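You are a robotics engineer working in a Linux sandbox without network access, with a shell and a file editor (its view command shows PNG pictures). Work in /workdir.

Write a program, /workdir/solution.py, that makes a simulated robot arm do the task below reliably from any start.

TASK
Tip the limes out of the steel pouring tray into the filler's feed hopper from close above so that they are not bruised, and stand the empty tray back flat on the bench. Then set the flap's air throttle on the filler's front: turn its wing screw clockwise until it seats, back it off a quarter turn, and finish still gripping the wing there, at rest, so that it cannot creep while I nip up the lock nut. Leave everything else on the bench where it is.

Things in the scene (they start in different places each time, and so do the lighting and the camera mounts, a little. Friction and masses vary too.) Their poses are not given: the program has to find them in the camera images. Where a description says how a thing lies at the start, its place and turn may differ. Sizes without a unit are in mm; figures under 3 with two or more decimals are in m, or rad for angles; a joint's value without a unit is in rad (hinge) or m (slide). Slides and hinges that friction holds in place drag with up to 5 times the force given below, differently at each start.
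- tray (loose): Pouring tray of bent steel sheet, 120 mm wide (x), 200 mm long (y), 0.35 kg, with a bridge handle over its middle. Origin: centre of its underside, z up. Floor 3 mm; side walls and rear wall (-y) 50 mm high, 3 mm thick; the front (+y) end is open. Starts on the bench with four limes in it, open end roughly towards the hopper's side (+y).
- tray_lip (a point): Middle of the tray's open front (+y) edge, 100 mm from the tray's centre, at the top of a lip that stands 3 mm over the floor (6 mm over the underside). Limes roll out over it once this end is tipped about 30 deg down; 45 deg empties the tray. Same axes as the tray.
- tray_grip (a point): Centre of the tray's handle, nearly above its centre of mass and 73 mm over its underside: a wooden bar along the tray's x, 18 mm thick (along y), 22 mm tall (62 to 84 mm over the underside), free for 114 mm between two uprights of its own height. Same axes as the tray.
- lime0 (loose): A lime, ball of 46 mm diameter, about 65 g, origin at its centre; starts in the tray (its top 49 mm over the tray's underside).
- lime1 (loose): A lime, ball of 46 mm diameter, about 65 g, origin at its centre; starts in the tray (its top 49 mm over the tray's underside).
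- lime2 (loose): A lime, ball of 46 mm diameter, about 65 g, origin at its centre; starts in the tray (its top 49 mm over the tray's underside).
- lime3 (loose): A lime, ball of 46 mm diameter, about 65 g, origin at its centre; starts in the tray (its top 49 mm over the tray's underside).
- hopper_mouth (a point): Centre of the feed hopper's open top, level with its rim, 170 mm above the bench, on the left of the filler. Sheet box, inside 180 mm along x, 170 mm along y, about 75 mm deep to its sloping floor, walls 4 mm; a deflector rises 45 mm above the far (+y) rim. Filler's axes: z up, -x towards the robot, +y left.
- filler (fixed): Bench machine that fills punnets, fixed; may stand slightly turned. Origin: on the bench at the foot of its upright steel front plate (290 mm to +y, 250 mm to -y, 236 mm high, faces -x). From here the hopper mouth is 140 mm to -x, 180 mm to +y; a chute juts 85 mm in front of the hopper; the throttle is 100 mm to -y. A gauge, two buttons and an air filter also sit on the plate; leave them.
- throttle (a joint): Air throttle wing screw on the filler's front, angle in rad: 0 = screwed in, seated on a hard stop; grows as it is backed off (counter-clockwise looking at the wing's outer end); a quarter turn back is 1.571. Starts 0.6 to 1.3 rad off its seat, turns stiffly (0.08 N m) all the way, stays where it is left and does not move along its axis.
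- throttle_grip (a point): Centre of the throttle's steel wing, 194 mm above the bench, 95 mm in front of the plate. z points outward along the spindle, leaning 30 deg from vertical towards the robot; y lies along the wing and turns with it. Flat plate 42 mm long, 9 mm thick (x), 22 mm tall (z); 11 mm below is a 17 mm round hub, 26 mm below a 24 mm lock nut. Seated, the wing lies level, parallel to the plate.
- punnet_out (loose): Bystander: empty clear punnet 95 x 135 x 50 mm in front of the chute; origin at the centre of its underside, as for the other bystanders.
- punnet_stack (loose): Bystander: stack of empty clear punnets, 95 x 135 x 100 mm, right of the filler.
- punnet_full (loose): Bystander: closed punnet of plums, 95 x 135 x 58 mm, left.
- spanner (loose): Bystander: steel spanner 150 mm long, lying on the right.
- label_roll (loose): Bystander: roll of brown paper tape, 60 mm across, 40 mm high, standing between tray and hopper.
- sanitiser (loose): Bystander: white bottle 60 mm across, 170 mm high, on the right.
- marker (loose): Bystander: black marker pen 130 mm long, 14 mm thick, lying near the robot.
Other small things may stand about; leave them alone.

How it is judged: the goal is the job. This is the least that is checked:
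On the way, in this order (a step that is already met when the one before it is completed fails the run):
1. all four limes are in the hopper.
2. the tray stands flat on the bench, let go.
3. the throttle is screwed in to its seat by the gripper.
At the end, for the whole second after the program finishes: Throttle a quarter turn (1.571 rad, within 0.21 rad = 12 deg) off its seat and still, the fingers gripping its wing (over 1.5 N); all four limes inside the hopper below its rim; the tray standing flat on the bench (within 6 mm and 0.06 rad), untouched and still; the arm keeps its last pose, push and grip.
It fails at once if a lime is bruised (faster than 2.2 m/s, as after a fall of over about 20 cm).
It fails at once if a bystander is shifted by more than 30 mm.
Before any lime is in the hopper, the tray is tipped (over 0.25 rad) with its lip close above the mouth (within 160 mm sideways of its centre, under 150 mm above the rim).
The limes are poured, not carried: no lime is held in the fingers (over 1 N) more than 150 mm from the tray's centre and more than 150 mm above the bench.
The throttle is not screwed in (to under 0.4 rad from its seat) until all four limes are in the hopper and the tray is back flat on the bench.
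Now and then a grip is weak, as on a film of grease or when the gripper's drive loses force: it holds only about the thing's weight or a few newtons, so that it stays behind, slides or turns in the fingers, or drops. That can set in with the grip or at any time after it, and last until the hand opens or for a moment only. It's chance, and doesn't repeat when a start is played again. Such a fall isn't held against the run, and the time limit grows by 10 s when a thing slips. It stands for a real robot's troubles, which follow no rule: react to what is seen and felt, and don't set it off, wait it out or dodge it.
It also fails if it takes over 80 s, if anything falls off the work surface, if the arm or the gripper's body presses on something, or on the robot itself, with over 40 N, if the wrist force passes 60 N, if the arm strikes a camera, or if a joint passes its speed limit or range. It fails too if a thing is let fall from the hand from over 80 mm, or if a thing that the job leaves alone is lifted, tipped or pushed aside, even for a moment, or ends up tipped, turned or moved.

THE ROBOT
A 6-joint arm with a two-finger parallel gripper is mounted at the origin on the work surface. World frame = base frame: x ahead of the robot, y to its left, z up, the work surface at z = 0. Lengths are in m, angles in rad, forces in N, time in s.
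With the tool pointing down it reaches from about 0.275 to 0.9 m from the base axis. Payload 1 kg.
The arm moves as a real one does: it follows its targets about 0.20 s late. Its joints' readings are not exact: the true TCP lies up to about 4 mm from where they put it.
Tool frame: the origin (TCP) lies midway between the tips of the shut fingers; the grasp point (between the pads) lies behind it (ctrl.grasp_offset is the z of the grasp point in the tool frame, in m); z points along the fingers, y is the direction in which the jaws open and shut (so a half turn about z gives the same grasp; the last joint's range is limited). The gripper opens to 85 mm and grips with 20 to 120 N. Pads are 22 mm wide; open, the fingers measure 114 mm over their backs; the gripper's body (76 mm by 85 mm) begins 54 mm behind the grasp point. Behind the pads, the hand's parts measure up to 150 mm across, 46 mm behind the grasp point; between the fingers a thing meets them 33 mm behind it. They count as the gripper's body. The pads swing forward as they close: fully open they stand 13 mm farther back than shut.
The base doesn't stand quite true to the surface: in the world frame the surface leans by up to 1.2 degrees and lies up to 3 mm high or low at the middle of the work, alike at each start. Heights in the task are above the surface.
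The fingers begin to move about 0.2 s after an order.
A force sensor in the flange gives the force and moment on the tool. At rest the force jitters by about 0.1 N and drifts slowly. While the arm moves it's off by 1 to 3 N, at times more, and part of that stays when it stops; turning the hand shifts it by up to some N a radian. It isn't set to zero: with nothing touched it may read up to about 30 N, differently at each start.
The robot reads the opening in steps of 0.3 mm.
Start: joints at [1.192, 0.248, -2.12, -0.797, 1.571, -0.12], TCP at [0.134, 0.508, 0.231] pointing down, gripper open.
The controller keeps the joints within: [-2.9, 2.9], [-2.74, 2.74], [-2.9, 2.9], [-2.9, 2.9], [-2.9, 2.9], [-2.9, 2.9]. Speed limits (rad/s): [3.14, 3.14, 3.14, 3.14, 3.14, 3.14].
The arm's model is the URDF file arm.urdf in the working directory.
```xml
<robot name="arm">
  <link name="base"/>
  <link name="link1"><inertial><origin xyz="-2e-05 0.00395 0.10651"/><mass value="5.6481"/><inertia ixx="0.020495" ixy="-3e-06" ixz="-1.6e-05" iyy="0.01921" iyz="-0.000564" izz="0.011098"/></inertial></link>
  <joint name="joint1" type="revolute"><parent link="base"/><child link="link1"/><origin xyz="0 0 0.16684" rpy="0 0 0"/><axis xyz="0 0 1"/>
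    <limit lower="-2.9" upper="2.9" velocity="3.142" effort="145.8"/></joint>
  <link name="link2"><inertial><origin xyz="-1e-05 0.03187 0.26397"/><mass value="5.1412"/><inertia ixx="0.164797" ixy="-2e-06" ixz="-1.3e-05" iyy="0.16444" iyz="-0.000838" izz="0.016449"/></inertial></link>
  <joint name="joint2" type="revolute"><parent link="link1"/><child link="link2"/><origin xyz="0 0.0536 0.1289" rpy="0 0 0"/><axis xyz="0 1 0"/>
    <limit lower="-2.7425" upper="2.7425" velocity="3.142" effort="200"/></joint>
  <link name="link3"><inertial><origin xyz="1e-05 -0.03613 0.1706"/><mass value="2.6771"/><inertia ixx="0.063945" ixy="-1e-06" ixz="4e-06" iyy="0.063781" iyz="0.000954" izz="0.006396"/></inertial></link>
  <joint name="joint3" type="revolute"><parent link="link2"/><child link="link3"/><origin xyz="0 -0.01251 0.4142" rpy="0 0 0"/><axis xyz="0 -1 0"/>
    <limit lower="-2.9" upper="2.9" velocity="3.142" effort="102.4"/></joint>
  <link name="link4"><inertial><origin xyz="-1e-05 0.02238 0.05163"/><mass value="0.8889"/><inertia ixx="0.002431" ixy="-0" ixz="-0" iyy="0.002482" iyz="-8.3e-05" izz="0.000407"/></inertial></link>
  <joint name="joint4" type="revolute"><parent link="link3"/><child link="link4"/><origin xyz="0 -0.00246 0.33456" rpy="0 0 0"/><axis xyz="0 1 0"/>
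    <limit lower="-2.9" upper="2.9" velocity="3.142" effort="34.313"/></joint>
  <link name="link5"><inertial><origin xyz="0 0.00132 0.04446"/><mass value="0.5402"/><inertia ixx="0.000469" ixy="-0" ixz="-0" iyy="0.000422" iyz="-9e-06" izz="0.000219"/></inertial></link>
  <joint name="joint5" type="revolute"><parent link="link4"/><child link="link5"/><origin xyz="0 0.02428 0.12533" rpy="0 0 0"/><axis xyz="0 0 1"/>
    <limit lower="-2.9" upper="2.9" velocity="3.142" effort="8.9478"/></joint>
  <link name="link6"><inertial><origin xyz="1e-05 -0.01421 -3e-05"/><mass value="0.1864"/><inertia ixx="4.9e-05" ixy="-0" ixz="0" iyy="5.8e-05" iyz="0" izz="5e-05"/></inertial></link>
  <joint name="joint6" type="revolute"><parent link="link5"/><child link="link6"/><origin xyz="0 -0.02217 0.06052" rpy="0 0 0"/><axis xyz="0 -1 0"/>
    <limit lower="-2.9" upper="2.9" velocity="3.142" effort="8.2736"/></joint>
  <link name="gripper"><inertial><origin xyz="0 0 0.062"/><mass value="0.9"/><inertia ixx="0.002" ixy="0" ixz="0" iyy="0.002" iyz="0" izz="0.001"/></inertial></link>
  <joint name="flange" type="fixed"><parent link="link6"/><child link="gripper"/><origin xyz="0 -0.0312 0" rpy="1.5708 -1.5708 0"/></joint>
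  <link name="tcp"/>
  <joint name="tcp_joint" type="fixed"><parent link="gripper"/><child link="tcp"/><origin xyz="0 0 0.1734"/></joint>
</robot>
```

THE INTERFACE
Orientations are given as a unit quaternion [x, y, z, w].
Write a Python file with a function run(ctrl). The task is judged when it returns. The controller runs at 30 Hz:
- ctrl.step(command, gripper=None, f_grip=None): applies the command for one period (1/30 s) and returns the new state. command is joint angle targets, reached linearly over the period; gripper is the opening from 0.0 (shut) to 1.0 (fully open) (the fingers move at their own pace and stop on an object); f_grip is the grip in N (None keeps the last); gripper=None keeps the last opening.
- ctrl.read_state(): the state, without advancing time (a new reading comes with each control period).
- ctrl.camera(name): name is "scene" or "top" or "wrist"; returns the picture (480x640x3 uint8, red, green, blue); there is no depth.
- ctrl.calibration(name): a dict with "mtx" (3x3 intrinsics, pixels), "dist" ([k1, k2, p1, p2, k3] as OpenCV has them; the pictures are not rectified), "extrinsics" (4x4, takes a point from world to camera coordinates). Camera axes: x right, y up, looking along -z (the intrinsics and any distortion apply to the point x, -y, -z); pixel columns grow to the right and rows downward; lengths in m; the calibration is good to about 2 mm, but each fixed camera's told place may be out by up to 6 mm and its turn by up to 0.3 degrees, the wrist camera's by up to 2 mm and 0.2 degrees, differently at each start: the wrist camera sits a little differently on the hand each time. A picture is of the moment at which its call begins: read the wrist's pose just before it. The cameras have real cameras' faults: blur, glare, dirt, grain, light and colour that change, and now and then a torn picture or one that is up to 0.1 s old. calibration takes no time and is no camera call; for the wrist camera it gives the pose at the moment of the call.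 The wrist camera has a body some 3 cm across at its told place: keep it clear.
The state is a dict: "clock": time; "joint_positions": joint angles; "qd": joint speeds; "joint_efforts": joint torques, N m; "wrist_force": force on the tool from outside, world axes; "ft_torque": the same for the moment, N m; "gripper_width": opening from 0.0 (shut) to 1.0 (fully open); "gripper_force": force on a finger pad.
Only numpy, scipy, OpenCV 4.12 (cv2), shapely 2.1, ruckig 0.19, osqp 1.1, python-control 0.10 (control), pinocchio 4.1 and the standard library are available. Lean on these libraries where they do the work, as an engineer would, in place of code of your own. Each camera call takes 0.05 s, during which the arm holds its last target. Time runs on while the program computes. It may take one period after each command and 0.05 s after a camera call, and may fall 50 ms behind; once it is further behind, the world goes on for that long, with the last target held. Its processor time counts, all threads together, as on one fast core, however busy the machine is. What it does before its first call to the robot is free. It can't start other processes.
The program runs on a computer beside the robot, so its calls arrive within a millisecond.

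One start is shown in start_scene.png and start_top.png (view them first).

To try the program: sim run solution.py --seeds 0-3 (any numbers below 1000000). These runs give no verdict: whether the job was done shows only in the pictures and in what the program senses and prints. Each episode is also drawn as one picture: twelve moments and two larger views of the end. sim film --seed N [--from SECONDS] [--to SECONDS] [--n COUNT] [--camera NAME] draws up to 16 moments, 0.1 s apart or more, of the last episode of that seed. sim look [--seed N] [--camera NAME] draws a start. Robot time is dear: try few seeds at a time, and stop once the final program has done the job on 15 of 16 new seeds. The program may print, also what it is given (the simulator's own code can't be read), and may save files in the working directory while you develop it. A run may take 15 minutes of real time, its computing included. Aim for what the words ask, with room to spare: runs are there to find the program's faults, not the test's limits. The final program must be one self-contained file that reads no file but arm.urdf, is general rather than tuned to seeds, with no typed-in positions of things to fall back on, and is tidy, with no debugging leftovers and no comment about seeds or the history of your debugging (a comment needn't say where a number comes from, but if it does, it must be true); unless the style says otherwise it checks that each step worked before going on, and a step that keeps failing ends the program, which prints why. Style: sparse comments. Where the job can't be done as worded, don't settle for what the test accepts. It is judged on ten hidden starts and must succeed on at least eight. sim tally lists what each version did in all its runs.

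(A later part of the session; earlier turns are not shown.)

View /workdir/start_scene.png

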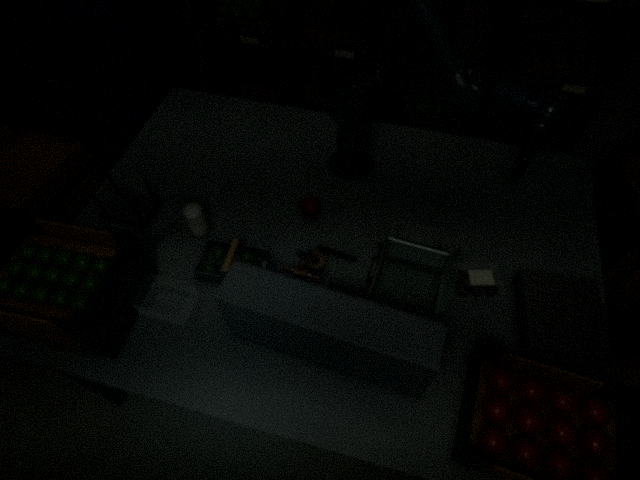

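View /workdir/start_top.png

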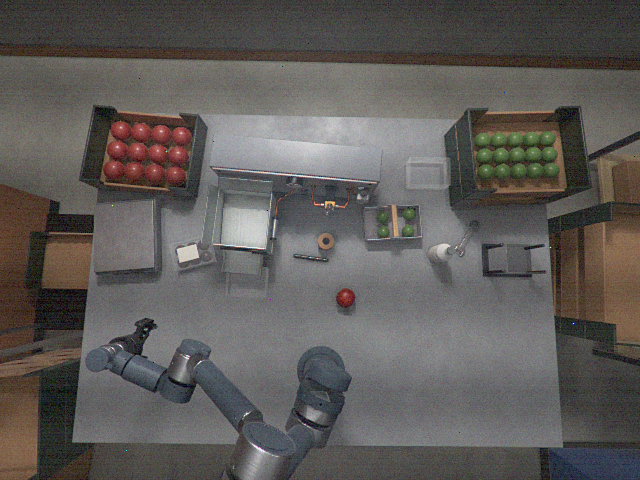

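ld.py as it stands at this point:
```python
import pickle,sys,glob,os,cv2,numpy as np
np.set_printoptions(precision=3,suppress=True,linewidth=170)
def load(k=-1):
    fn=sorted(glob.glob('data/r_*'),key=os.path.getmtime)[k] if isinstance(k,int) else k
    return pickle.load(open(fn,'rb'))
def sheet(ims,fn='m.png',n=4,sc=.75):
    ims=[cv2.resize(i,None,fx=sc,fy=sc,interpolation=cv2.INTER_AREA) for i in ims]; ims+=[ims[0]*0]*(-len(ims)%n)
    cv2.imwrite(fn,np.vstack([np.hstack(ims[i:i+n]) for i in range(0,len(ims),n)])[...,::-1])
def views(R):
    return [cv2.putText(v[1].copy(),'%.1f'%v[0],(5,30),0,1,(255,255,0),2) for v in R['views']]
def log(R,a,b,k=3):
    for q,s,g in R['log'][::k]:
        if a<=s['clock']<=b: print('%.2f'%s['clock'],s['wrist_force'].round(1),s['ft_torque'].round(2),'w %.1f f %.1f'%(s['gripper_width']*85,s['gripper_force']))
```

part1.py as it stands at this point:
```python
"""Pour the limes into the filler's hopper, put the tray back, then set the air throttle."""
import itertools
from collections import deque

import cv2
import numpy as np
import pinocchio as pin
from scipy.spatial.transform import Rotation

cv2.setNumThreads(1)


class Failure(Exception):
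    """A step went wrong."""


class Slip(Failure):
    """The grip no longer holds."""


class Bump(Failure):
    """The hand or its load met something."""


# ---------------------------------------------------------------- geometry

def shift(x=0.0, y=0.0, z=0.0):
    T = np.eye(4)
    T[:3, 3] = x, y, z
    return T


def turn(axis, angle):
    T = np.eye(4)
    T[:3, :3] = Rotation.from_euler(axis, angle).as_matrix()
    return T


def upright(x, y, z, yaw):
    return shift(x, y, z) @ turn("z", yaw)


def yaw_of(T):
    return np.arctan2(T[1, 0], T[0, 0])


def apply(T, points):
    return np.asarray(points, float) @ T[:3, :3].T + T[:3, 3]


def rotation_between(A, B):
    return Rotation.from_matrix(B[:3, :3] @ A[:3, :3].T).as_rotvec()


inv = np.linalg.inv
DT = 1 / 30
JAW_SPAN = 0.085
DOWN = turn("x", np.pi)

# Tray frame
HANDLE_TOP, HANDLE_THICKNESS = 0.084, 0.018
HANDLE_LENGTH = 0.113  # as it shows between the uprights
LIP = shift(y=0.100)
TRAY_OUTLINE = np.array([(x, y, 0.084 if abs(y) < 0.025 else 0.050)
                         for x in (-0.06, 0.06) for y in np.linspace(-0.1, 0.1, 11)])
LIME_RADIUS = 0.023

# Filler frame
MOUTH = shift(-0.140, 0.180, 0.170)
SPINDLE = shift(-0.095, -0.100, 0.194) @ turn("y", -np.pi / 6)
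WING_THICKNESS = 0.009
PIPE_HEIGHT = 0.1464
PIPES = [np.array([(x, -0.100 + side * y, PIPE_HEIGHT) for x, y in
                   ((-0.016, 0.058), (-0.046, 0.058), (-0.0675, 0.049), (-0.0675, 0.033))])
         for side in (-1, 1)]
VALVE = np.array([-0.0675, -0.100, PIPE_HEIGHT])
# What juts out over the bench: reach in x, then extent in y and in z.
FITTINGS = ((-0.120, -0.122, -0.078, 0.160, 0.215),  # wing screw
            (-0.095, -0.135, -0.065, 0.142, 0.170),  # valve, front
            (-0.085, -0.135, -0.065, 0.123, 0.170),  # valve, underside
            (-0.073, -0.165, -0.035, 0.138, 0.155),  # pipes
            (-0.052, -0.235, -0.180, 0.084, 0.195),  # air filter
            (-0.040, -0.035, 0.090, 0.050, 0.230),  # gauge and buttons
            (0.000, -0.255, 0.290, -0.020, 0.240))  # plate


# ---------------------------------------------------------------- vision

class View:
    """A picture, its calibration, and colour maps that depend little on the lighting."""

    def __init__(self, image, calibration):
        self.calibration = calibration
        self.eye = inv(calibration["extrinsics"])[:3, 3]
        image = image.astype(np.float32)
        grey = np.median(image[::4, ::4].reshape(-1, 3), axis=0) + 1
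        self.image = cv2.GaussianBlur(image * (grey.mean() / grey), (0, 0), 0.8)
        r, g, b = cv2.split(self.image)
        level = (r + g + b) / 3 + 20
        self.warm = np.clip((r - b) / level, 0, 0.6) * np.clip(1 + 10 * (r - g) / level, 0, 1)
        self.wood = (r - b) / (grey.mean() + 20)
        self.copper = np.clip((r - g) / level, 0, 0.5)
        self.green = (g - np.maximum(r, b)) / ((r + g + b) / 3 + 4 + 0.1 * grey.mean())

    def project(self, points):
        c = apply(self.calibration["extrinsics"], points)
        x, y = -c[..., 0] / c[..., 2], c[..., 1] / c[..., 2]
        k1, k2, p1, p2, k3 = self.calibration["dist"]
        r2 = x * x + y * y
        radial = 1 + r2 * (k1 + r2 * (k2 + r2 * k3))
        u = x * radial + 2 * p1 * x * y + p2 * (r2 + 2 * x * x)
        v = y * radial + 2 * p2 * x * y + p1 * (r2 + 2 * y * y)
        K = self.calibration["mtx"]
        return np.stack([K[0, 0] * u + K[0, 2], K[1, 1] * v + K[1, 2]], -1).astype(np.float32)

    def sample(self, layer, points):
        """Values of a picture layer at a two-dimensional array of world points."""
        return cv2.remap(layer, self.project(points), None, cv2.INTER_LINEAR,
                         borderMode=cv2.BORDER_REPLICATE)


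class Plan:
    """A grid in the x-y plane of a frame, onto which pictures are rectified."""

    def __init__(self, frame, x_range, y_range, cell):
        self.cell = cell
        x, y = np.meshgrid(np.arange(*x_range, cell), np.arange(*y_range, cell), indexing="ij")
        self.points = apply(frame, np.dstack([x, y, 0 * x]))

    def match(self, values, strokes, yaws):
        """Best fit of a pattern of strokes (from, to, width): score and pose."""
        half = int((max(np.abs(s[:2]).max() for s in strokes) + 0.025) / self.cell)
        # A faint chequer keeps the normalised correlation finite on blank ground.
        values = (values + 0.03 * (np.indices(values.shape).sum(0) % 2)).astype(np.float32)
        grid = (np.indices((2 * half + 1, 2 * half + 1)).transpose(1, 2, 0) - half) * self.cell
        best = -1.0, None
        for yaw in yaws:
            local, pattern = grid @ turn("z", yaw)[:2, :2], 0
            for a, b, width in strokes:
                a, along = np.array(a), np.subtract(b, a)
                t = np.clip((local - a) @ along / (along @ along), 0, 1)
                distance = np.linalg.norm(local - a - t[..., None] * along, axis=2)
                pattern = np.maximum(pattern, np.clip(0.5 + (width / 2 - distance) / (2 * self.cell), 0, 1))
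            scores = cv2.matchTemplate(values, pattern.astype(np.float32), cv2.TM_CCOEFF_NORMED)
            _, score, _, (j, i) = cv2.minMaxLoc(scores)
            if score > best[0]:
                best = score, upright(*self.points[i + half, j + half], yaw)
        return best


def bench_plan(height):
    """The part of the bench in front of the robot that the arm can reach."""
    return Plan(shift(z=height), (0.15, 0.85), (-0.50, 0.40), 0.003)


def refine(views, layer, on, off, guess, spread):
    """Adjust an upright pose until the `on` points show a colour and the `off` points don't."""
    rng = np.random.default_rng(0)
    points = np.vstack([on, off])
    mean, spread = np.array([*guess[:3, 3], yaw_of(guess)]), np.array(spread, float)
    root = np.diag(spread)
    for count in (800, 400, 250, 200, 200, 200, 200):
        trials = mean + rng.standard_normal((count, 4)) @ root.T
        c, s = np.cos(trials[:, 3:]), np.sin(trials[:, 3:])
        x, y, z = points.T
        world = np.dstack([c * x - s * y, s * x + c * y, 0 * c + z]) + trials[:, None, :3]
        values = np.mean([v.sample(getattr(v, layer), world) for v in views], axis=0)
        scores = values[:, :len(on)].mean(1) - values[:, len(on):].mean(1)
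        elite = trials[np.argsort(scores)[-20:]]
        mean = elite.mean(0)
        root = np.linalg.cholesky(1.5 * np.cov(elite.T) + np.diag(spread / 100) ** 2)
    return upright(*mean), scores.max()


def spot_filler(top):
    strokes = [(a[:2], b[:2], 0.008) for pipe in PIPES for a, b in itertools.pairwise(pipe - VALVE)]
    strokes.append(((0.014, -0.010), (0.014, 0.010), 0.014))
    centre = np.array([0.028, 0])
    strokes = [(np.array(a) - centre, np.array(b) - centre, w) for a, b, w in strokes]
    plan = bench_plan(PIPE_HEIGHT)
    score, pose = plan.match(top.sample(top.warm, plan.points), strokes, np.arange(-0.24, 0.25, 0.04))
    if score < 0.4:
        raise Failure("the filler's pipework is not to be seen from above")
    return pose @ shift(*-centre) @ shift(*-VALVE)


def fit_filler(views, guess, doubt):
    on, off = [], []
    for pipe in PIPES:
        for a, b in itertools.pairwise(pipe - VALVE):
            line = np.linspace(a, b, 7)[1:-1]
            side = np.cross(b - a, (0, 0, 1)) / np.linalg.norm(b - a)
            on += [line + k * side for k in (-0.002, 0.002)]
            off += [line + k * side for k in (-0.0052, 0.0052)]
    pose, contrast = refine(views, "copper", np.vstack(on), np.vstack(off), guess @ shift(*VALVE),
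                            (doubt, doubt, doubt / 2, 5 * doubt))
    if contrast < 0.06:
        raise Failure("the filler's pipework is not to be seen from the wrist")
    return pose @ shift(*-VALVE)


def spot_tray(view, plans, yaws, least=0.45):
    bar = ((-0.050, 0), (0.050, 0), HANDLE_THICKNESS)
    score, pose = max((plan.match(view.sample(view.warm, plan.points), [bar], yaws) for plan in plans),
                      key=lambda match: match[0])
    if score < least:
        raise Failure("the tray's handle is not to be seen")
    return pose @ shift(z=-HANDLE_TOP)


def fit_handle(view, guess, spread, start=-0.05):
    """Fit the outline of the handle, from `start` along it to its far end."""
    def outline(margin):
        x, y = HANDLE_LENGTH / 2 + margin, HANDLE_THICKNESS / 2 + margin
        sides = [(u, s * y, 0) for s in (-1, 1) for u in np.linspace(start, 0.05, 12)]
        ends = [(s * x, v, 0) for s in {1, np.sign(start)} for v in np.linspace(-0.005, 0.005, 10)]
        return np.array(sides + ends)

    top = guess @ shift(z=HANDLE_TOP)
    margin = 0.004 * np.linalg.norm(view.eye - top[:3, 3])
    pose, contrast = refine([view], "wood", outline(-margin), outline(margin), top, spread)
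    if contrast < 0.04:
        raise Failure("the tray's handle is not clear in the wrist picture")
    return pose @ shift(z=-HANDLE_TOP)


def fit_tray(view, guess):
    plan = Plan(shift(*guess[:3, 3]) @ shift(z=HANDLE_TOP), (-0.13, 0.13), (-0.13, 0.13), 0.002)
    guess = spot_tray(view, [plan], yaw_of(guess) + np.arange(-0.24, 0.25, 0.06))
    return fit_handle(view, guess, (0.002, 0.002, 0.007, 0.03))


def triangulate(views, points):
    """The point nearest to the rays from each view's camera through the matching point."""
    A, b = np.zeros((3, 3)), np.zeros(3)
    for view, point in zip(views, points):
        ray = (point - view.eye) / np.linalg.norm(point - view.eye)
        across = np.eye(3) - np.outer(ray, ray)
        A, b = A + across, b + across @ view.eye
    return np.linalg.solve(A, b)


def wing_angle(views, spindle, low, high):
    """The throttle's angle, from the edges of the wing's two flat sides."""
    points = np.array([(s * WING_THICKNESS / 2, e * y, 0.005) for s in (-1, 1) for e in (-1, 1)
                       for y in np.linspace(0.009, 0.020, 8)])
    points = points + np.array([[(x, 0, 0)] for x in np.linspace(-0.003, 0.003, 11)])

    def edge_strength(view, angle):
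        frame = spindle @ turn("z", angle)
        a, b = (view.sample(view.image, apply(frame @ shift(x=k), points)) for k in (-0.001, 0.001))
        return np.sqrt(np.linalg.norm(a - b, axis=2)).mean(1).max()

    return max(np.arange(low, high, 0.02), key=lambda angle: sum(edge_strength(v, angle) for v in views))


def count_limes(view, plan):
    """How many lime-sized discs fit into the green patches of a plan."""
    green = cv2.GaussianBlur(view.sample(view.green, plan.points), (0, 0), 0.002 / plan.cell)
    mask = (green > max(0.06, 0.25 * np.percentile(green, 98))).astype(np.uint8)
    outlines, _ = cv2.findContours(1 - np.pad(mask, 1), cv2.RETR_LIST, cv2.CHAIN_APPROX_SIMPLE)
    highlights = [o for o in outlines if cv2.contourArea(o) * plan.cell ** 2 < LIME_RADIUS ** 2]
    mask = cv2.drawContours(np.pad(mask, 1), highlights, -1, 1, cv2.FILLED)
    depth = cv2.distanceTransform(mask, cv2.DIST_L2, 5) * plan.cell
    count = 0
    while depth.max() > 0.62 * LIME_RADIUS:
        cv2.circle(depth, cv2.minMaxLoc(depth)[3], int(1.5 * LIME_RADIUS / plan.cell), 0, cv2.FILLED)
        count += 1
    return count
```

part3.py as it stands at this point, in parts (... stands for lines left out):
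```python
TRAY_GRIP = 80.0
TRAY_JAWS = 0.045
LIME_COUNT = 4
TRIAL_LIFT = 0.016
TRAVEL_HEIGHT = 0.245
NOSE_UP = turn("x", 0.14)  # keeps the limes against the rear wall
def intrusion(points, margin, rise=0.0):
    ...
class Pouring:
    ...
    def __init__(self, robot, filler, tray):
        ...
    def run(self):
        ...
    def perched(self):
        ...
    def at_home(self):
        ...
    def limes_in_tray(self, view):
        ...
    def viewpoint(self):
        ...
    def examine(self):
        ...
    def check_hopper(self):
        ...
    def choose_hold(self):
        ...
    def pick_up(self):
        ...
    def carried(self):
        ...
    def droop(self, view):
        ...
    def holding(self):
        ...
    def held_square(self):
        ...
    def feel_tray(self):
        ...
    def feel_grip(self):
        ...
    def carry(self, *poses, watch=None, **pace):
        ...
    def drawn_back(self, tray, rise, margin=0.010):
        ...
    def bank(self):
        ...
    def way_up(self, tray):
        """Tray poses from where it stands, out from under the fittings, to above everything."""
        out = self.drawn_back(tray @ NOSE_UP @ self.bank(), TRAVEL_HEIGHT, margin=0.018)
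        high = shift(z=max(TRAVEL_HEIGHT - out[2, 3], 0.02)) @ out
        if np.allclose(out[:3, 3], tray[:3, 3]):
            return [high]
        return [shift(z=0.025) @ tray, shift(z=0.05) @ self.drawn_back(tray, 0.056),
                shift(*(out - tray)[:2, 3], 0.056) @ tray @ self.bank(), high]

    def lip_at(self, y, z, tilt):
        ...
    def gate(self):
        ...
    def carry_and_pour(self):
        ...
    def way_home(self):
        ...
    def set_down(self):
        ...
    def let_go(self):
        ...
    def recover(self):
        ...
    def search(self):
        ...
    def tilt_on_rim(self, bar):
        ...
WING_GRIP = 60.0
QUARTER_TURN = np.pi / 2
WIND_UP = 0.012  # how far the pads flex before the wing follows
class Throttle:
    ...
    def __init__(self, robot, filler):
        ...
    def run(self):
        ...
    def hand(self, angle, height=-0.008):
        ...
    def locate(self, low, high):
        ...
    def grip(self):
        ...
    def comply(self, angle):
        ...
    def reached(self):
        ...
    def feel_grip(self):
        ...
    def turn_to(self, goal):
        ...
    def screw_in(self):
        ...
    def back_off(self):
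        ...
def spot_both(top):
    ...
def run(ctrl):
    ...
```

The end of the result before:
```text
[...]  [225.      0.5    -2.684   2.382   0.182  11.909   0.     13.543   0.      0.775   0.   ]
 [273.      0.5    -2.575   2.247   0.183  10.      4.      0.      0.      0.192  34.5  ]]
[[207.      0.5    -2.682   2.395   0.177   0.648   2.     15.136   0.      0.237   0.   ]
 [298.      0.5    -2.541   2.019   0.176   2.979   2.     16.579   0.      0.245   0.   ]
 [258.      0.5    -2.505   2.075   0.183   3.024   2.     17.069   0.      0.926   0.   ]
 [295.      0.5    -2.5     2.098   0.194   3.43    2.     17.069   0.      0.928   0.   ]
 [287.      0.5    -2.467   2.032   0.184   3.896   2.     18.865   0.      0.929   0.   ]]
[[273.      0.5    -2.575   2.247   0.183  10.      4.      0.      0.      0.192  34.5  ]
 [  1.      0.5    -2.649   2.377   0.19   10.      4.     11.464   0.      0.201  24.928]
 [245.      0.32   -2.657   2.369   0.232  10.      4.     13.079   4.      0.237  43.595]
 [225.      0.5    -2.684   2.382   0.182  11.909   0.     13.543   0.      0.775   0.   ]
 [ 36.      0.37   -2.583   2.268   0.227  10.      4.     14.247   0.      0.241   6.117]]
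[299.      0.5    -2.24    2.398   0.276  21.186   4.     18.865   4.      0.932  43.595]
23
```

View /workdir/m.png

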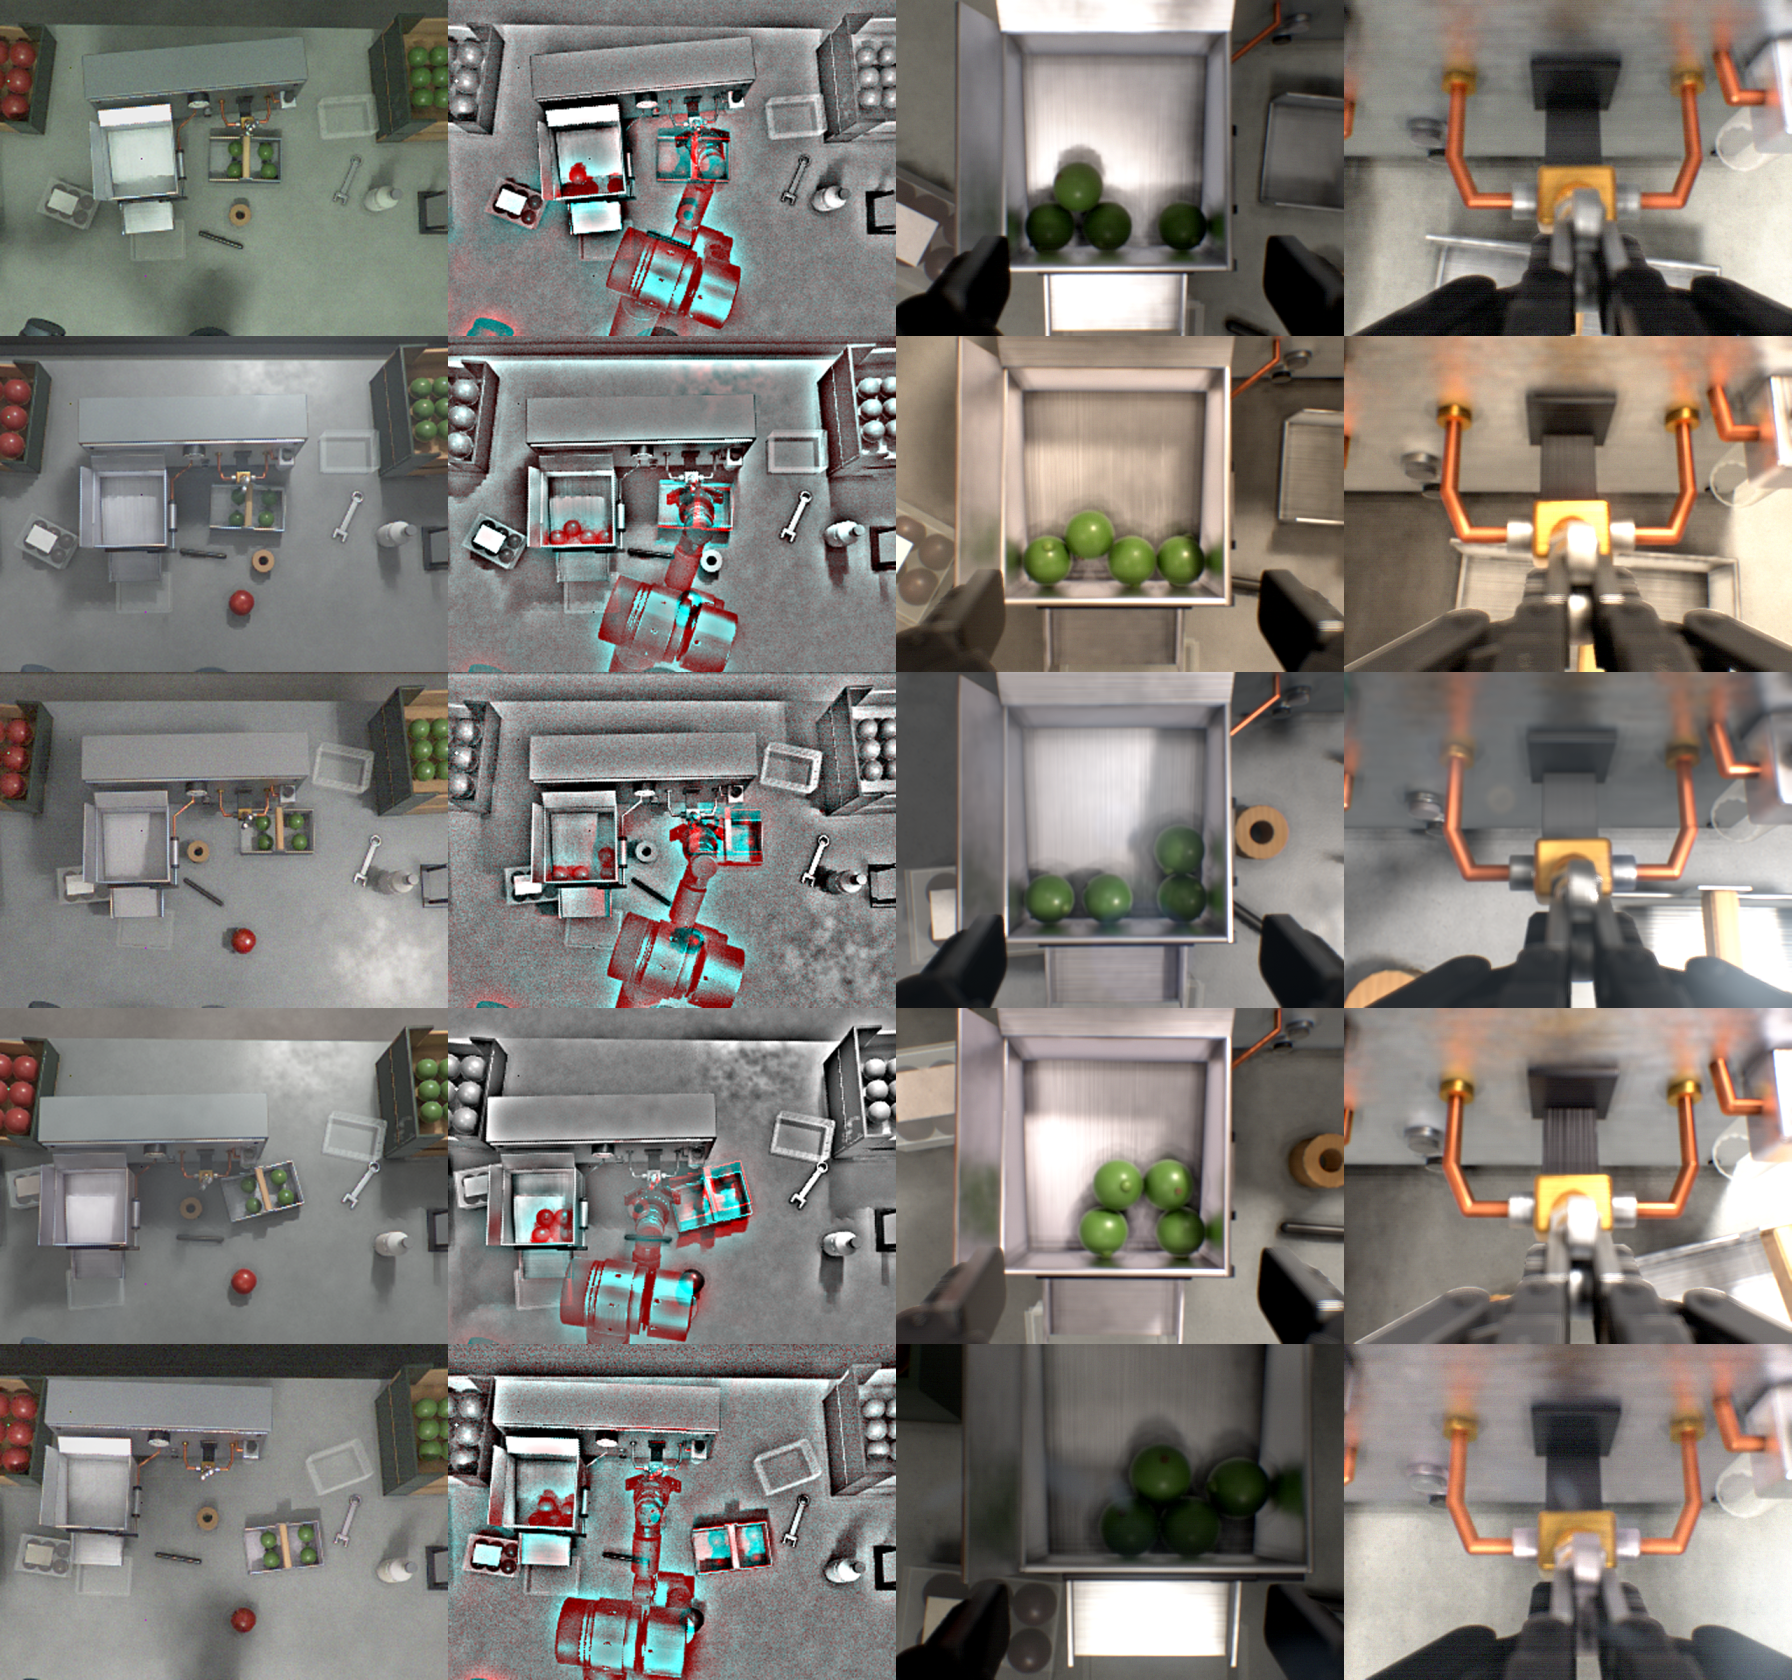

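```bash
cd /workdir; python3 - <<'E'
s=open('part1.py').read()
a=s.index('    depth = cv2.distanceTransform')
s=s[:a]+'''    depth = cv2.distanceTransform(mask, cv2.DIST_L2, 5) * plan.cell
    centres, count = np.argwhere(depth > 0.62 * LIME_RADIUS) * plan.cell, 0
    while len(centres):
        outermost = centres[np.linalg.norm(centres - centres.mean(0), axis=1).argmax()]
        centres = centres[np.linalg.norm(centres - outermost, axis=1) > 1.8 * LIME_RADIUS]
        count += 1
    return count
'''
open('part1.py','w').write(s)
s=open('part3.py').read()
s=s.replace('''        return [shift(z=0.025) @ tray, shift(z=0.05) @ self.drawn_back(tray, 0.056),
''','''        low = self.drawn_back(tray, 0.056)
        return [shift(z=0.025) @ low, shift(z=0.05) @ low,
''')
open('part3.py','w').write(s)
E
cat > d.py <<'E'
exec(open('part1.py').read()+open('part2.py').read()+open('part3.py').read())
from ld import *
for fn in sorted(glob.glob('data/r_*'),key=os.path.getmtime)[int(sys.argv[1]):]:
    R=load(fn); o=[]
    for t,a in R['notes']:
        if a[0]=='filler': F=upright(*a[1])
        if a[0] not in('tray','in hopper'): continue
        v=View(*[v for v in R['views'] if v[0]<=t][-1][1:])
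        if a[0]=='tray': o.append('t%d'%count_limes(v,Plan(upright(*a[1])@shift(z=0.026),(-0.06,0.06),(-0.1,0.11),0.002)))
        else: o.append('H%d'%count_limes(v,Plan(F@MOUTH@shift(z=-0.06),(-0.092,0.092),(-0.086,0.086),0.002)))
    print(*o,end=' | ')
E
python3 d.py 2; python3 c.py | tail -23
cat > build.py <<'E'
import re
s=open('part1.py').read()+open('part2.py').read()+open('part3.py').read()
s=''.join(l for l in s.splitlines(True) if not re.match(r'\s*(note\(|trace\(|h0 = )',l))
open('solution.py','w').write(s)
E
python3 build.py; sed -n '/^# -* robot/,$p' solution.py
```

```text
t4 t4 t0 H4 | t4 t0 H4 | t4 t0 H4 | t4 t4 t0 H4 | t4 t0 H4 | t4 t4 t0 H4 | t4 t4 t3 t0 H4 | t4 | t4 | t4 t0 H4 | t3 t0 H4 | t4 t0 H4 | t4 t4 t0 H4 | t4 t0 H4 | t4 t0 H4 | t4 t0 H4 | t4 t0 H4 | t4 t4 t0 H4 | t4 t0 H4 | t4 t0 H4 | t4 t0 H4 H4 | seed lean q3 speed j4z traydist box handdist box when back
[[278.      0.5    -2.807   2.286   0.216   9.55    1.     17.069   0.      0.932  22.898]
 [ 44.      0.5    -2.775   2.366   0.178   8.498   1.     17.069   0.      0.929   0.   ]
 [ 16.      0.12   -2.767   2.352   0.269  20.327   0.     18.865   0.      0.931   0.   ]
 [ 11.      0.12   -2.726   2.372   0.264  20.385   0.     17.069   0.      0.93    0.   ]
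 [253.      0.12   -2.691   2.387   0.268  10.019   4.     18.865   0.      0.932  22.74 ]]
[[298.      0.5    -2.541   2.019   0.176   8.269   1.     16.579   0.      0.244   0.   ]
 [207.      0.5    -2.682   2.395   0.177   8.58    1.     15.136   0.      0.235   0.   ]
 [ 44.      0.5    -2.775   2.366   0.178   8.498   1.     17.069   0.      0.929   0.   ]
 [225.      0.5    -2.684   2.399   0.182  11.864   0.     13.54    0.      0.774   0.   ]
 [273.      0.5    -2.575   2.247   0.183  10.      4.      0.      0.      0.192  34.5  ]]
[[298.      0.5    -2.541   2.019   0.176   8.269   1.     16.579   0.      0.244   0.   ]
 [258.      0.5    -2.505   2.075   0.183   8.276   1.     17.439   0.      0.245   0.   ]
 [295.      0.5    -2.5     2.098   0.194   8.313   1.     18.865   0.      0.93    0.   ]
 [287.      0.5    -2.467   2.032   0.184   8.351   1.     17.069   0.      0.928   0.   ]
 [ 44.      0.5    -2.775   2.366   0.178   8.498   1.     17.069   0.      0.929   0.   ]]
[[273.      0.5    -2.575   2.247   0.183  10.      4.      0.      0.      0.192  34.5  ]
 [  1.      0.5    -2.649   2.377   0.19   10.      4.     11.464   0.      0.201  24.928]
 [245.      0.32   -2.657   2.369   0.232  10.      4.     13.079   4.      0.237  43.595]
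 [225.      0.5    -2.684   2.399   0.182  11.864   0.     13.54    0.      0.774   0.   ]
 [ 36.      0.37   -2.583   2.268   0.227  10.      4.     14.247   0.      0.241   6.117]]
[299.      0.5    -2.24    2.399   0.276  21.186   4.     18.865   4.      0.932  43.595]
23
# ---------------------------------------------------------------- robot

class Robot:
    def __init__(self, ctrl, model):
        self.ctrl, self.model, self.data = ctrl, model, model.createData()
        self.tcp = model.getFrameId("tcp")
        self.state = ctrl.read_state()
        self.q = np.array(self.state["joint_positions"])
        self.start = self.target = self.fk(self.q)
        self.history = deque([self.state], maxlen=15)
        self.camera_mount = inv(self.target) @ inv(ctrl.calibration("wrist")["extrinsics"])
        self.pads = shift(z=ctrl.grasp_offset)

    def fk(self, q):
        pin.framesForwardKinematics(self.model, self.data, np.asarray(q))
        return self.data.oMf[self.tcp].homogeneous.copy()

    def ik(self, T):
        q = self.q.copy()
        for _ in range(30):
            error = pin.log6(pin.SE3(inv(self.fk(q)) @ T)).vector
            if np.abs(error).max() < 1e-5 and np.abs(q).max() < 2.88:
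                return q
            J = pin.computeFrameJacobian(self.model, self.data, q, self.tcp, pin.LOCAL)
            q += np.linalg.solve(J.T @ J + 1e-6 * np.eye(6), J.T @ error)
        raise Failure("a pose is out of the arm's reach")

    @property
    def pose(self):
        return self.fk(self.state["joint_positions"])

    @property
    def width(self):
        return self.state["gripper_width"] * JAW_SPAN

    def mean(self, key, count=3):
        return np.mean([s[key] for s in list(self.history)[-count:]], axis=0)

    def report(self, trouble):
        print(f"{self.state['clock']:.1f} s: {trouble}")

    def step(self, T=None, **grip):
        goal = self.q if T is None else self.ik(T)
        parts = max(1, int(np.ceil(np.abs(goal - self.q).max() / (2.4 * DT))))
        for q in np.linspace(self.q, goal, parts + 1)[1:]:
            self.state = self.ctrl.step(q, **grip)
            self.history.append(self.state)
        self.q = goal
        if T is not None:
            self.target = T

    def wait(self, seconds, watch=None):
        for _ in range(round(seconds / DT)):
            self.step()
            if watch:
                watch()

    def settle(self, watch=None):
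        for _ in range(30):
            if np.abs(self.state["joint_positions"] - self.q).max() < 0.002:
                break
            self.wait(DT, watch)

    def halt(self):
        self.q = np.array(self.state["joint_positions"])
        self.target = self.fk(self.q)
        self.step()

    def jaws(self, width, force=None):
        self.step(gripper=width / JAW_SPAN, f_grip=force)

    def guard(self):
        """Stop on a sudden change of force; the sensor's slow wander passes."""
        if np.linalg.norm(self.mean("wrist_force", 2) - self.history[0]["wrist_force"]) > 17:
            self.halt()
            raise Bump("the hand met something")

    def forget(self):
        """Take the present force as the guard's new reference."""
        self.history = deque([self.state], maxlen=15)

    def move(self, *poses, speed=0.35, spin=1.0, accel=1.5, overlap=0.35, pivot=np.eye(4), watch=None):
        """Take the pivot (a frame on the tool) through poses on overlapping minimum-jerk legs."""
        start = self.target @ pivot
        legs, end, last = [], 0.0, 0.0
        for A, B in itertools.pairwise((start, *poses)):
            offset, rotation = B[:3, 3] - A[:3, 3], rotation_between(A, B)
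            length, angle = np.linalg.norm(offset), np.linalg.norm(rotation)
            span = max(length / speed, angle / spin, np.sqrt(5.8 * (length + 0.2 * angle) / accel), DT)
            begin = end - overlap * min(span, last)
            legs.append((begin, span, offset, rotation))
            end, last = begin + span, span
        for t in np.arange(DT, end + DT, DT):
            T = start.copy()
            for begin, span, offset, rotation in legs:
                u = np.clip((t - begin) / span, 0, 1)
                u = u ** 3 * (10 - 15 * u + 6 * u * u)
                T[:3, 3] += u * offset
                T[:3, :3] = pin.exp3(u * rotation) @ T[:3, :3]
            self.step(T @ inv(pivot))
            (watch or self.guard)()

    def camera_over(self, frame, distance):
        """The tool pose at which the wrist camera looks down a frame's z axis."""
        return frame @ shift(z=distance) @ turn("z", -np.pi / 2) @ inv(self.camera_mount)

    def look(self, camera="wrist", frames=3):
        """The median of several pictures, which removes grain and a torn or stale frame."""
        self.settle()
        self.wait(0.1)
        calibration = self.ctrl.calibration(camera)
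        return View(np.median([self.ctrl.camera(camera) for _ in range(frames)], axis=0), calibration)

    def see(self, interpret, camera="wrist", frames=3):
        """Interpret a picture, taking another if that fails."""
        for _ in range(2):
            try:
                return interpret(self.look(camera, frames))
            except Failure as trouble:
                self.report(trouble)
        return interpret(self.look(camera, 2 * frames))


# ---------------------------------------------------------------- the tray

TRAY_GRIP = 80.0
TRAY_JAWS = 0.045
LIME_COUNT = 4
TRIAL_LIFT = 0.016
TRAVEL_HEIGHT = 0.245
NOSE_UP = turn("x", 0.14)  # keeps the limes against the rear wall


def intrusion(points, margin, rise=0.0):
    """How far points in the filler's frame must draw back to clear its fittings as they rise."""
    x, y, z = points.T
    depths = [x[(y > y0 - margin) & (y < y1 + margin) & (z + rise > z0) & (z < z1 + margin)] - reach + margin
              for reach, y0, y1, z0, z1 in FITTINGS]
    return np.concatenate(depths).max(initial=0.0)


class Pouring:
    """Empties the tray into the hopper and stands it back where it stood."""

    def __init__(self, robot, filler, tray):
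        self.robot, self.filler, self.tray = robot, filler, tray
        self.mouth = filler @ MOUTH
        self.home = None
        self.hold = None  # the tool's pose in the tray's frame
        self.limes = 0  # seen in the tray

    def run(self):
        self.examine()
        if not self.limes:
            raise Failure("no limes are to be seen in the tray")
        self.home = self.drawn_back(self.tray, 0.035)
        for _ in range(6):
            try:
                self.pick_up()
                if self.limes and self.held_square():
                    self.carry_and_pour()
                self.set_down()
            except Failure as trouble:
                self.robot.report(trouble)
                self.recover()
            if not self.perched():
                self.examine()
            if not self.limes and self.at_home():
                return self.check_hopper()
        raise Failure("the tray could not be emptied and put back")

    def perched(self):
        return self.tray[2, 3] - self.home[2, 3] > 0.025

    def at_home(self):
        offset = inv(self.home) @ self.tray
        return np.linalg.norm(offset[:2, 3]) < 0.025 and abs(offset[2, 3]) < 0.006

    def limes_in_tray(self, view):
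        return count_limes(view, Plan(self.tray @ shift(z=0.026), (-0.06, 0.06), (-0.1, 0.11), 0.002))

    def viewpoint(self):
        """Over the handle, but drawn back if a fitting would hide its far end."""
        end = apply(inv(self.filler) @ self.tray, [(HANDLE_LENGTH / 2, 0, HANDLE_TOP)])
        back = min(intrusion(end, 0.02, rise=0.2), 0.032)
        return self.robot.camera_over(self.tray @ shift(-back, 0, HANDLE_TOP) @ turn("y", -4 * back), 0.30)

    def examine(self):
        """Measure the tray's pose from above and count the limes in it."""
        r = self.robot
        r.jaws(JAW_SPAN)
        r.move(self.viewpoint())
        self.tray, view = r.see(lambda view: (fit_tray(view, self.tray), view))
        self.limes = self.limes_in_tray(view)

    def check_hopper(self):
        r = self.robot
        plan = Plan(self.mouth @ shift(z=-0.06), (-0.092, 0.092), (-0.086, 0.086), 0.002)
        for x, y, distance in ((-0.02, 0, 0.33), (-0.06, 0.03, 0.26), (-0.04, -0.04, 0.28)):
            r.move(r.camera_over(self.mouth @ shift(x, y), distance), speed=0.4)
            count = count_limes(r.look(), plan)
            if count >= LIME_COUNT:
                return
        raise Failure(f"only {count} limes are to be seen in the hopper")

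    def choose_hold(self):
        """The least backward lean, then shift, of the hand that keeps it and its camera off the filler."""
        camera = self.robot.camera_mount[:3, 3]
        hand = [camera + (0.018, y, z) for y in (-0.018, 0.018) for z in (-0.018, 0.018)]
        hand += [(x, k * y, z) for x, y, z in ((0.04, 0.043, -0.07), (0.04, 0.043, -0.12), (0.022, 0.07, -0.06))
                 for k in (-1, -0.5, 0, 0.5, 1)]
        choices = [(lean, 0) for lean in np.arange(0.12, 0.5, 0.05)] + [(0.5, x) for x in (-0.008, -0.015, -0.022)]
        for lean, x in choices:
            # The fingertips stay high enough for limes to roll under them.
            hold = shift(x + 0.016 * lean, 0, 0.059 + 0.011 * lean) @ turn("y", -lean) @ DOWN
            points = np.vstack([apply(inv(self.filler) @ tray @ hold, hand) for tray in (self.tray, self.home)])
            if intrusion(points, 0.010, rise=0.2) == 0:
                break
        return hold

    def pick_up(self):
        r = self.robot
        self.hold = self.choose_hold()
        r.jaws(TRAY_JAWS)
        r.move(*(self.tray @ shift(z=z) @ self.hold for z in (0.09, 0.04)), speed=0.2)
        r.move(self.tray @ self.hold, speed=0.025 if self.perched() else 0.06)
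        r.settle()
        unloaded = r.mean("wrist_force", 4)[2]
        r.jaws(0, TRAY_GRIP)
        r.wait(0.7)
        self.feel_grip()
        if self.perched():
            return self.carry(shift(z=0.09) @ self.tray, speed=0.06)
        before = r.see(self.droop, frames=2)
        clear = self.drawn_back(self.tray, 0.035)
        self.carry(shift(z=0.003) @ self.tray, shift(z=0.003) @ clear, shift(z=TRIAL_LIFT) @ clear,
                   watch=self.feel_grip)
        slide = r.see(self.droop, frames=2) - before
        if slide > 0.006 or unloaded - r.mean("wrist_force")[2] < 1.8:
            raise Slip("the tray slides in the fingers")

    def carried(self):
        return self.robot.target @ inv(self.hold)

    def droop(self, view):
        """How far the handle hangs below its intended place in the fingers."""
        expected = upright(*self.carried()[:3, 3], yaw_of(self.carried()))
        seen = fit_handle(view, expected @ shift(z=-0.005), (0.003, 0.001, 0.008, 0.01), start=0.025)
        return (expected - seen)[2, 3]

    def holding(self):
        return -0.009 < self.robot.width - HANDLE_THICKNESS < 0.012

    def held_square(self):
        return self.robot.width < HANDLE_THICKNESS + 0.001 and not self.perched()

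    def feel_tray(self):
        self.robot.guard()
        if not self.holding():
            raise Slip("the tray has left the fingers")

    def feel_grip(self):
        self.feel_tray()
        if self.robot.mean("gripper_force", 2) < TRAY_GRIP / 2:
            raise Slip("the grip on the tray has gone weak")

    def carry(self, *poses, watch=None, **pace):
        self.robot.move(*poses, pivot=inv(self.hold), watch=watch or self.feel_tray, **pace)

    def drawn_back(self, tray, rise, margin=0.010):
        """The nearest pose from which the tray can rise so far without meeting the filler."""
        local = inv(self.filler) @ tray
        return self.filler @ shift(x=-intrusion(apply(local, TRAY_OUTLINE), margin, rise)) @ local

    def bank(self):
        """A sideways tilt of the tray that takes lean off the hand and so spares the elbow."""
        return turn("y", np.clip(np.arcsin(self.hold[0, 2]) - 0.3, 0, 0.2))

    def way_up(self, tray):
        """Tray poses from where it stands, out from under the fittings, to above everything."""
        out = self.drawn_back(tray @ NOSE_UP @ self.bank(), TRAVEL_HEIGHT, margin=0.018)
        high = shift(z=max(TRAVEL_HEIGHT - out[2, 3], 0.02)) @ out
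        if np.allclose(out[:3, 3], tray[:3, 3]):
            return [high]
        low = self.drawn_back(tray, 0.056)
        return [shift(z=0.025) @ low, shift(z=0.05) @ low,
                shift(*(out - tray)[:2, 3], 0.056) @ tray @ self.bank(), high]

    def lip_at(self, y, z, tilt):
        return self.mouth @ shift(0, y, z) @ turn("x", -tilt)

    def gate(self):
        """A tray pose short of the hopper, clear of the throttle."""
        return self.mouth @ shift(-0.035, -0.16, 0.085) @ NOSE_UP @ self.bank()

    def carry_and_pour(self):
        r = self.robot
        way = self.way_up(shift(z=-TRIAL_LIFT) @ self.carried())
        self.carry(*way, self.gate(), self.lip_at(0.012, 0.045, 0) @ NOSE_UP @ inv(LIP),
                   speed=0.28, accel=1.3, watch=self.feel_grip)
        # The limes run out at a slight tilt; the steep tilt only clears out the last.
        for y, z, tilt, spin, pause in ((0.012, 0.012, 0.33, 0.5, 0.3), (0.005, 0.006, 0.84, 0.45, 0.4)):
            r.move(self.lip_at(y, z, tilt), pivot=inv(self.hold) @ LIP, spin=spin, watch=self.feel_tray)
            r.wait(pause, self.feel_tray)

    def way_home(self):
        now = self.carried()
        way = self.way_up(self.home)[::-1]
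        if np.linalg.norm((now - self.home)[:2, 3]) < 0.01 + np.linalg.norm((way[0] - self.home)[:2, 3]):
            return [T for T in way if T[2, 3] < now[2, 3] + 0.03]
        _, y, z = apply(inv(self.mouth), now[:3, 3])
        if y > -0.2 and z > 0:
            return [self.mouth @ shift(0, y - 0.03, max(z, 0.07)), self.gate(), *way]
        if now[2, 3] < TRAVEL_HEIGHT - 0.03:
            return self.way_up(upright(*now[:3, 3], yaw_of(now))) + way
        return way

    def set_down(self):
        r = self.robot
        way, square = self.way_home(), self.held_square()
        height = 0.025 if square else 0.05
        if not way:
            height = min(height, (self.carried() - self.home)[2, 3])
        self.carry(*way, shift(z=height) @ self.home, speed=0.3)
        r.settle(self.feel_tray)
        if square:
            height = min(height, max(r.see(self.droop, frames=2), 0) + 0.003)
            self.carry(shift(z=height) @ self.home)
            r.settle()
        r.wait(0.1)
        hanging = r.mean("wrist_force", 4)[2]
        while r.mean("wrist_force", 2)[2] < hanging + 5 and height > -0.005:
            height -= 0.010 * DT
            r.step(shift(z=height) @ self.home @ self.hold)
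        r.halt()
        self.tray = self.home
        self.let_go()

    def let_go(self):
        r = self.robot
        r.jaws(TRAY_JAWS)
        r.wait(0.5)
        r.forget()
        r.move(self.carried() @ shift(z=0.09) @ self.hold)

    def recover(self):
        """Put the tray down if it is still in the hand; otherwise find where it fell."""
        r = self.robot
        for _ in range(3):
            r.halt()
            r.wait(0.2)
            r.forget()
            moved = (self.carried() - self.tray)[:3, 3]
            far = np.linalg.norm(moved) > 0.04
            if not self.holding() or (moved[2] < 0.004 and not far):
                self.let_go()
                if far or self.perched():
                    self.search()
                return
            try:
                return self.set_down()
            except Failure as trouble:
                r.report(trouble)
        raise Failure("the tray could not be put down")

    def search(self):
        """Find a dropped tray, which may lie tilted or on top of something, from two viewpoints."""
        r = self.robot
        r.jaws(JAW_SPAN)
        x, y, _ = self.carried()[:3, 3]
        plans = [Plan(shift(x, y, z), (-0.2, 0.2), (-0.2, 0.2), 0.003) for z in np.arange(0.08, 0.27, 0.045)]
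        yaws = np.arange(-1.4, 1.41, 0.1)
        views, centres = [], []
        for side in (0.06, -0.06):
            r.move(r.camera_over(shift(max(x, 0.38), y + side), 0.56))
            seen, view = r.see(lambda view: (spot_tray(view, plans, yaws, least=0.6), view))
            seen = fit_handle(view, seen, (0.002, 0.002, 0.02, 0.04))
            views.append(view)
            centres.append(apply(seen, (0, 0, HANDLE_TOP)))
            yaws = yaw_of(seen) + np.array([-0.1, 0, 0.1])
        bar = upright(*triangulate(views, centres), yaw_of(seen))
        self.tray = bar @ turn("x", -self.tilt_on_rim(bar)) @ shift(z=-0.078)

    def tilt_on_rim(self, bar):
        """The nose-down tilt of a tray that leans into the hopper over its near rim; else zero."""
        _, y, z = apply(inv(self.mouth @ shift(y=-0.085)), bar[:3, 3])
        if y < 0 or z < 0:
            return 0.0
        return np.clip(np.arctan2(y, z) - np.arccos(min(0.078 / np.hypot(y, z), 1)), 0, 0.8)


# ---------------------------------------------------------------- the throttle

WING_GRIP = 60.0
QUARTER_TURN = np.pi / 2
WIND_UP = 0.012  # how far the pads flex before the wing follows


class Throttle:
    """Seats the wing screw by feel and backs it off a quarter turn."""

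    def __init__(self, robot, filler):
        self.robot, self.filler = robot, filler
        self.seat = None
        self.angle = None  # of the hand about the spindle, counted as the throttle's is

    def run(self):
        r = self.robot
        low, high = 0.45, 1.45
        for _ in range(4):
            try:
                self.locate(low, high)
                self.grip()
                if self.seat is None:
                    self.screw_in()
                self.back_off()
                return
            except Failure as trouble:
                r.report(trouble)
                r.halt()
                r.jaws(0.035)
                r.wait(0.5)
                r.forget()
                r.move(r.target @ shift(z=-0.028))
                if self.angle is not None:
                    low, high = max(self.angle - 0.6, -0.06), self.angle + 0.6
        raise Failure("the throttle could not be set")

    def hand(self, angle, height=-0.008):
        return self.filler @ SPINDLE @ turn("z", angle - np.pi / 2) @ shift(z=height) @ DOWN

    def locate(self, low, high):
        r = self.robot
        r.jaws(JAW_SPAN)
        views, angle = [], QUARTER_TURN
        for _ in range(2):
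            r.move(self.hand(angle, 0.02))
            self.filler, views = r.see(lambda view: (fit_filler(views + [view], self.filler, 0.003), views + [view]))
            self.angle = angle = wing_angle(views, self.filler @ SPINDLE, low, high)

    def grip(self):
        r = self.robot
        r.jaws(0.035)
        r.move(self.hand(self.angle), speed=0.08)
        r.settle()
        r.wait(0.2)
        self.free_force, self.free_torque = r.mean("wrist_force", 6), r.mean("ft_torque", 6)
        self.give = np.zeros(3)
        for force, seconds in ((20, 0.9), (WING_GRIP, 0.6)):
            r.jaws(0, force)
            for _ in range(round(seconds / DT)):
                self.comply(self.angle)
        self.feel_grip()

    def comply(self, angle):
        """One period at a hand angle, yielding to side loads; returns the torque about the spindle."""
        r = self.robot
        force = r.state["wrist_force"] - self.free_force
        load = np.linalg.norm(force)
        if load > 35:
            raise Bump("the hand is jammed on the throttle")
        if load > 4:
            self.give += force / load * (load - 4) * 0.0003 * DT
        self.angle = angle
        r.step(shift(*self.give) @ self.hand(angle))
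        m = (r.mean("ft_torque", 2) - self.free_torque) @ (self.filler @ SPINDLE)[:3, 2]
        return m

    def reached(self):
        return self.angle - rotation_between(self.robot.target, self.robot.pose) @ self.robot.target[:3, 2]

    def feel_grip(self):
        r = self.robot
        if abs(r.width - WING_THICKNESS) > 0.003:
            raise Slip("the wing is not flat between the fingers")
        if r.mean("gripper_force", 3) < WING_GRIP / 3:
            raise Slip("the grip on the wing has gone weak")

    def turn_to(self, goal):
        start = self.reached()
        for u in np.linspace(0, 1, 20 + round(45 * abs(goal - start))):
            self.comply(start + (goal - start) * u * u * (3 - 2 * u))
            self.feel_grip()

    def screw_in(self):
        """The seat shows as a sharp rise in torque; drag and the sensor's drift change slowly."""
        if self.angle < 0.4:
            self.turn_to(0.4)
        recent = deque(maxlen=9)
        while self.angle > -0.2:
            recent.append(self.comply(self.angle - DT * np.clip(2 * self.angle - 0.2, 0.13, 0.55)))
            self.feel_grip()
            if self.reached() < 0.10 and recent[-1] - recent[0] > 0.22:
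                self.seat = self.reached() + 1.5 * WIND_UP
                return
        raise Failure("the throttle's seat was not felt")

    def back_off(self):
        goal = self.seat + QUARTER_TURN
        self.turn_to(goal + WIND_UP)
        for angle in [goal + WIND_UP] * 10 + [goal] * 25:
            self.comply(angle)
            self.feel_grip()
        self.robot.look()


# ---------------------------------------------------------------- the job

def spot_both(top):
    return spot_filler(top), spot_tray(top, [bench_plan(HANDLE_TOP)], np.arange(-0.88, 0.89, 0.08))


def run(ctrl):
    model = pin.buildModelFromUrdf("arm.urdf")
    robot = Robot(ctrl, model)
    try:
        filler, tray = robot.see(spot_both, "top", frames=5)
        robot.move(shift(z=0.12) @ robot.target, robot.camera_over(filler @ MOUTH, 0.33),
                   robot.camera_over(filler @ shift(*VALVE) @ turn("y", -0.1), 0.32), speed=0.4, overlap=0.7)
        filler = robot.see(lambda view: fit_filler([view], filler, 0.008))
        Pouring(robot, filler, tray).run()
        Throttle(robot, filler).run()
        print("Done: limes poured, tray back, throttle held a quarter turn off its seat.")
    except Failure as trouble:
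        robot.halt()
        print(f"Stopped: {trouble}")
```

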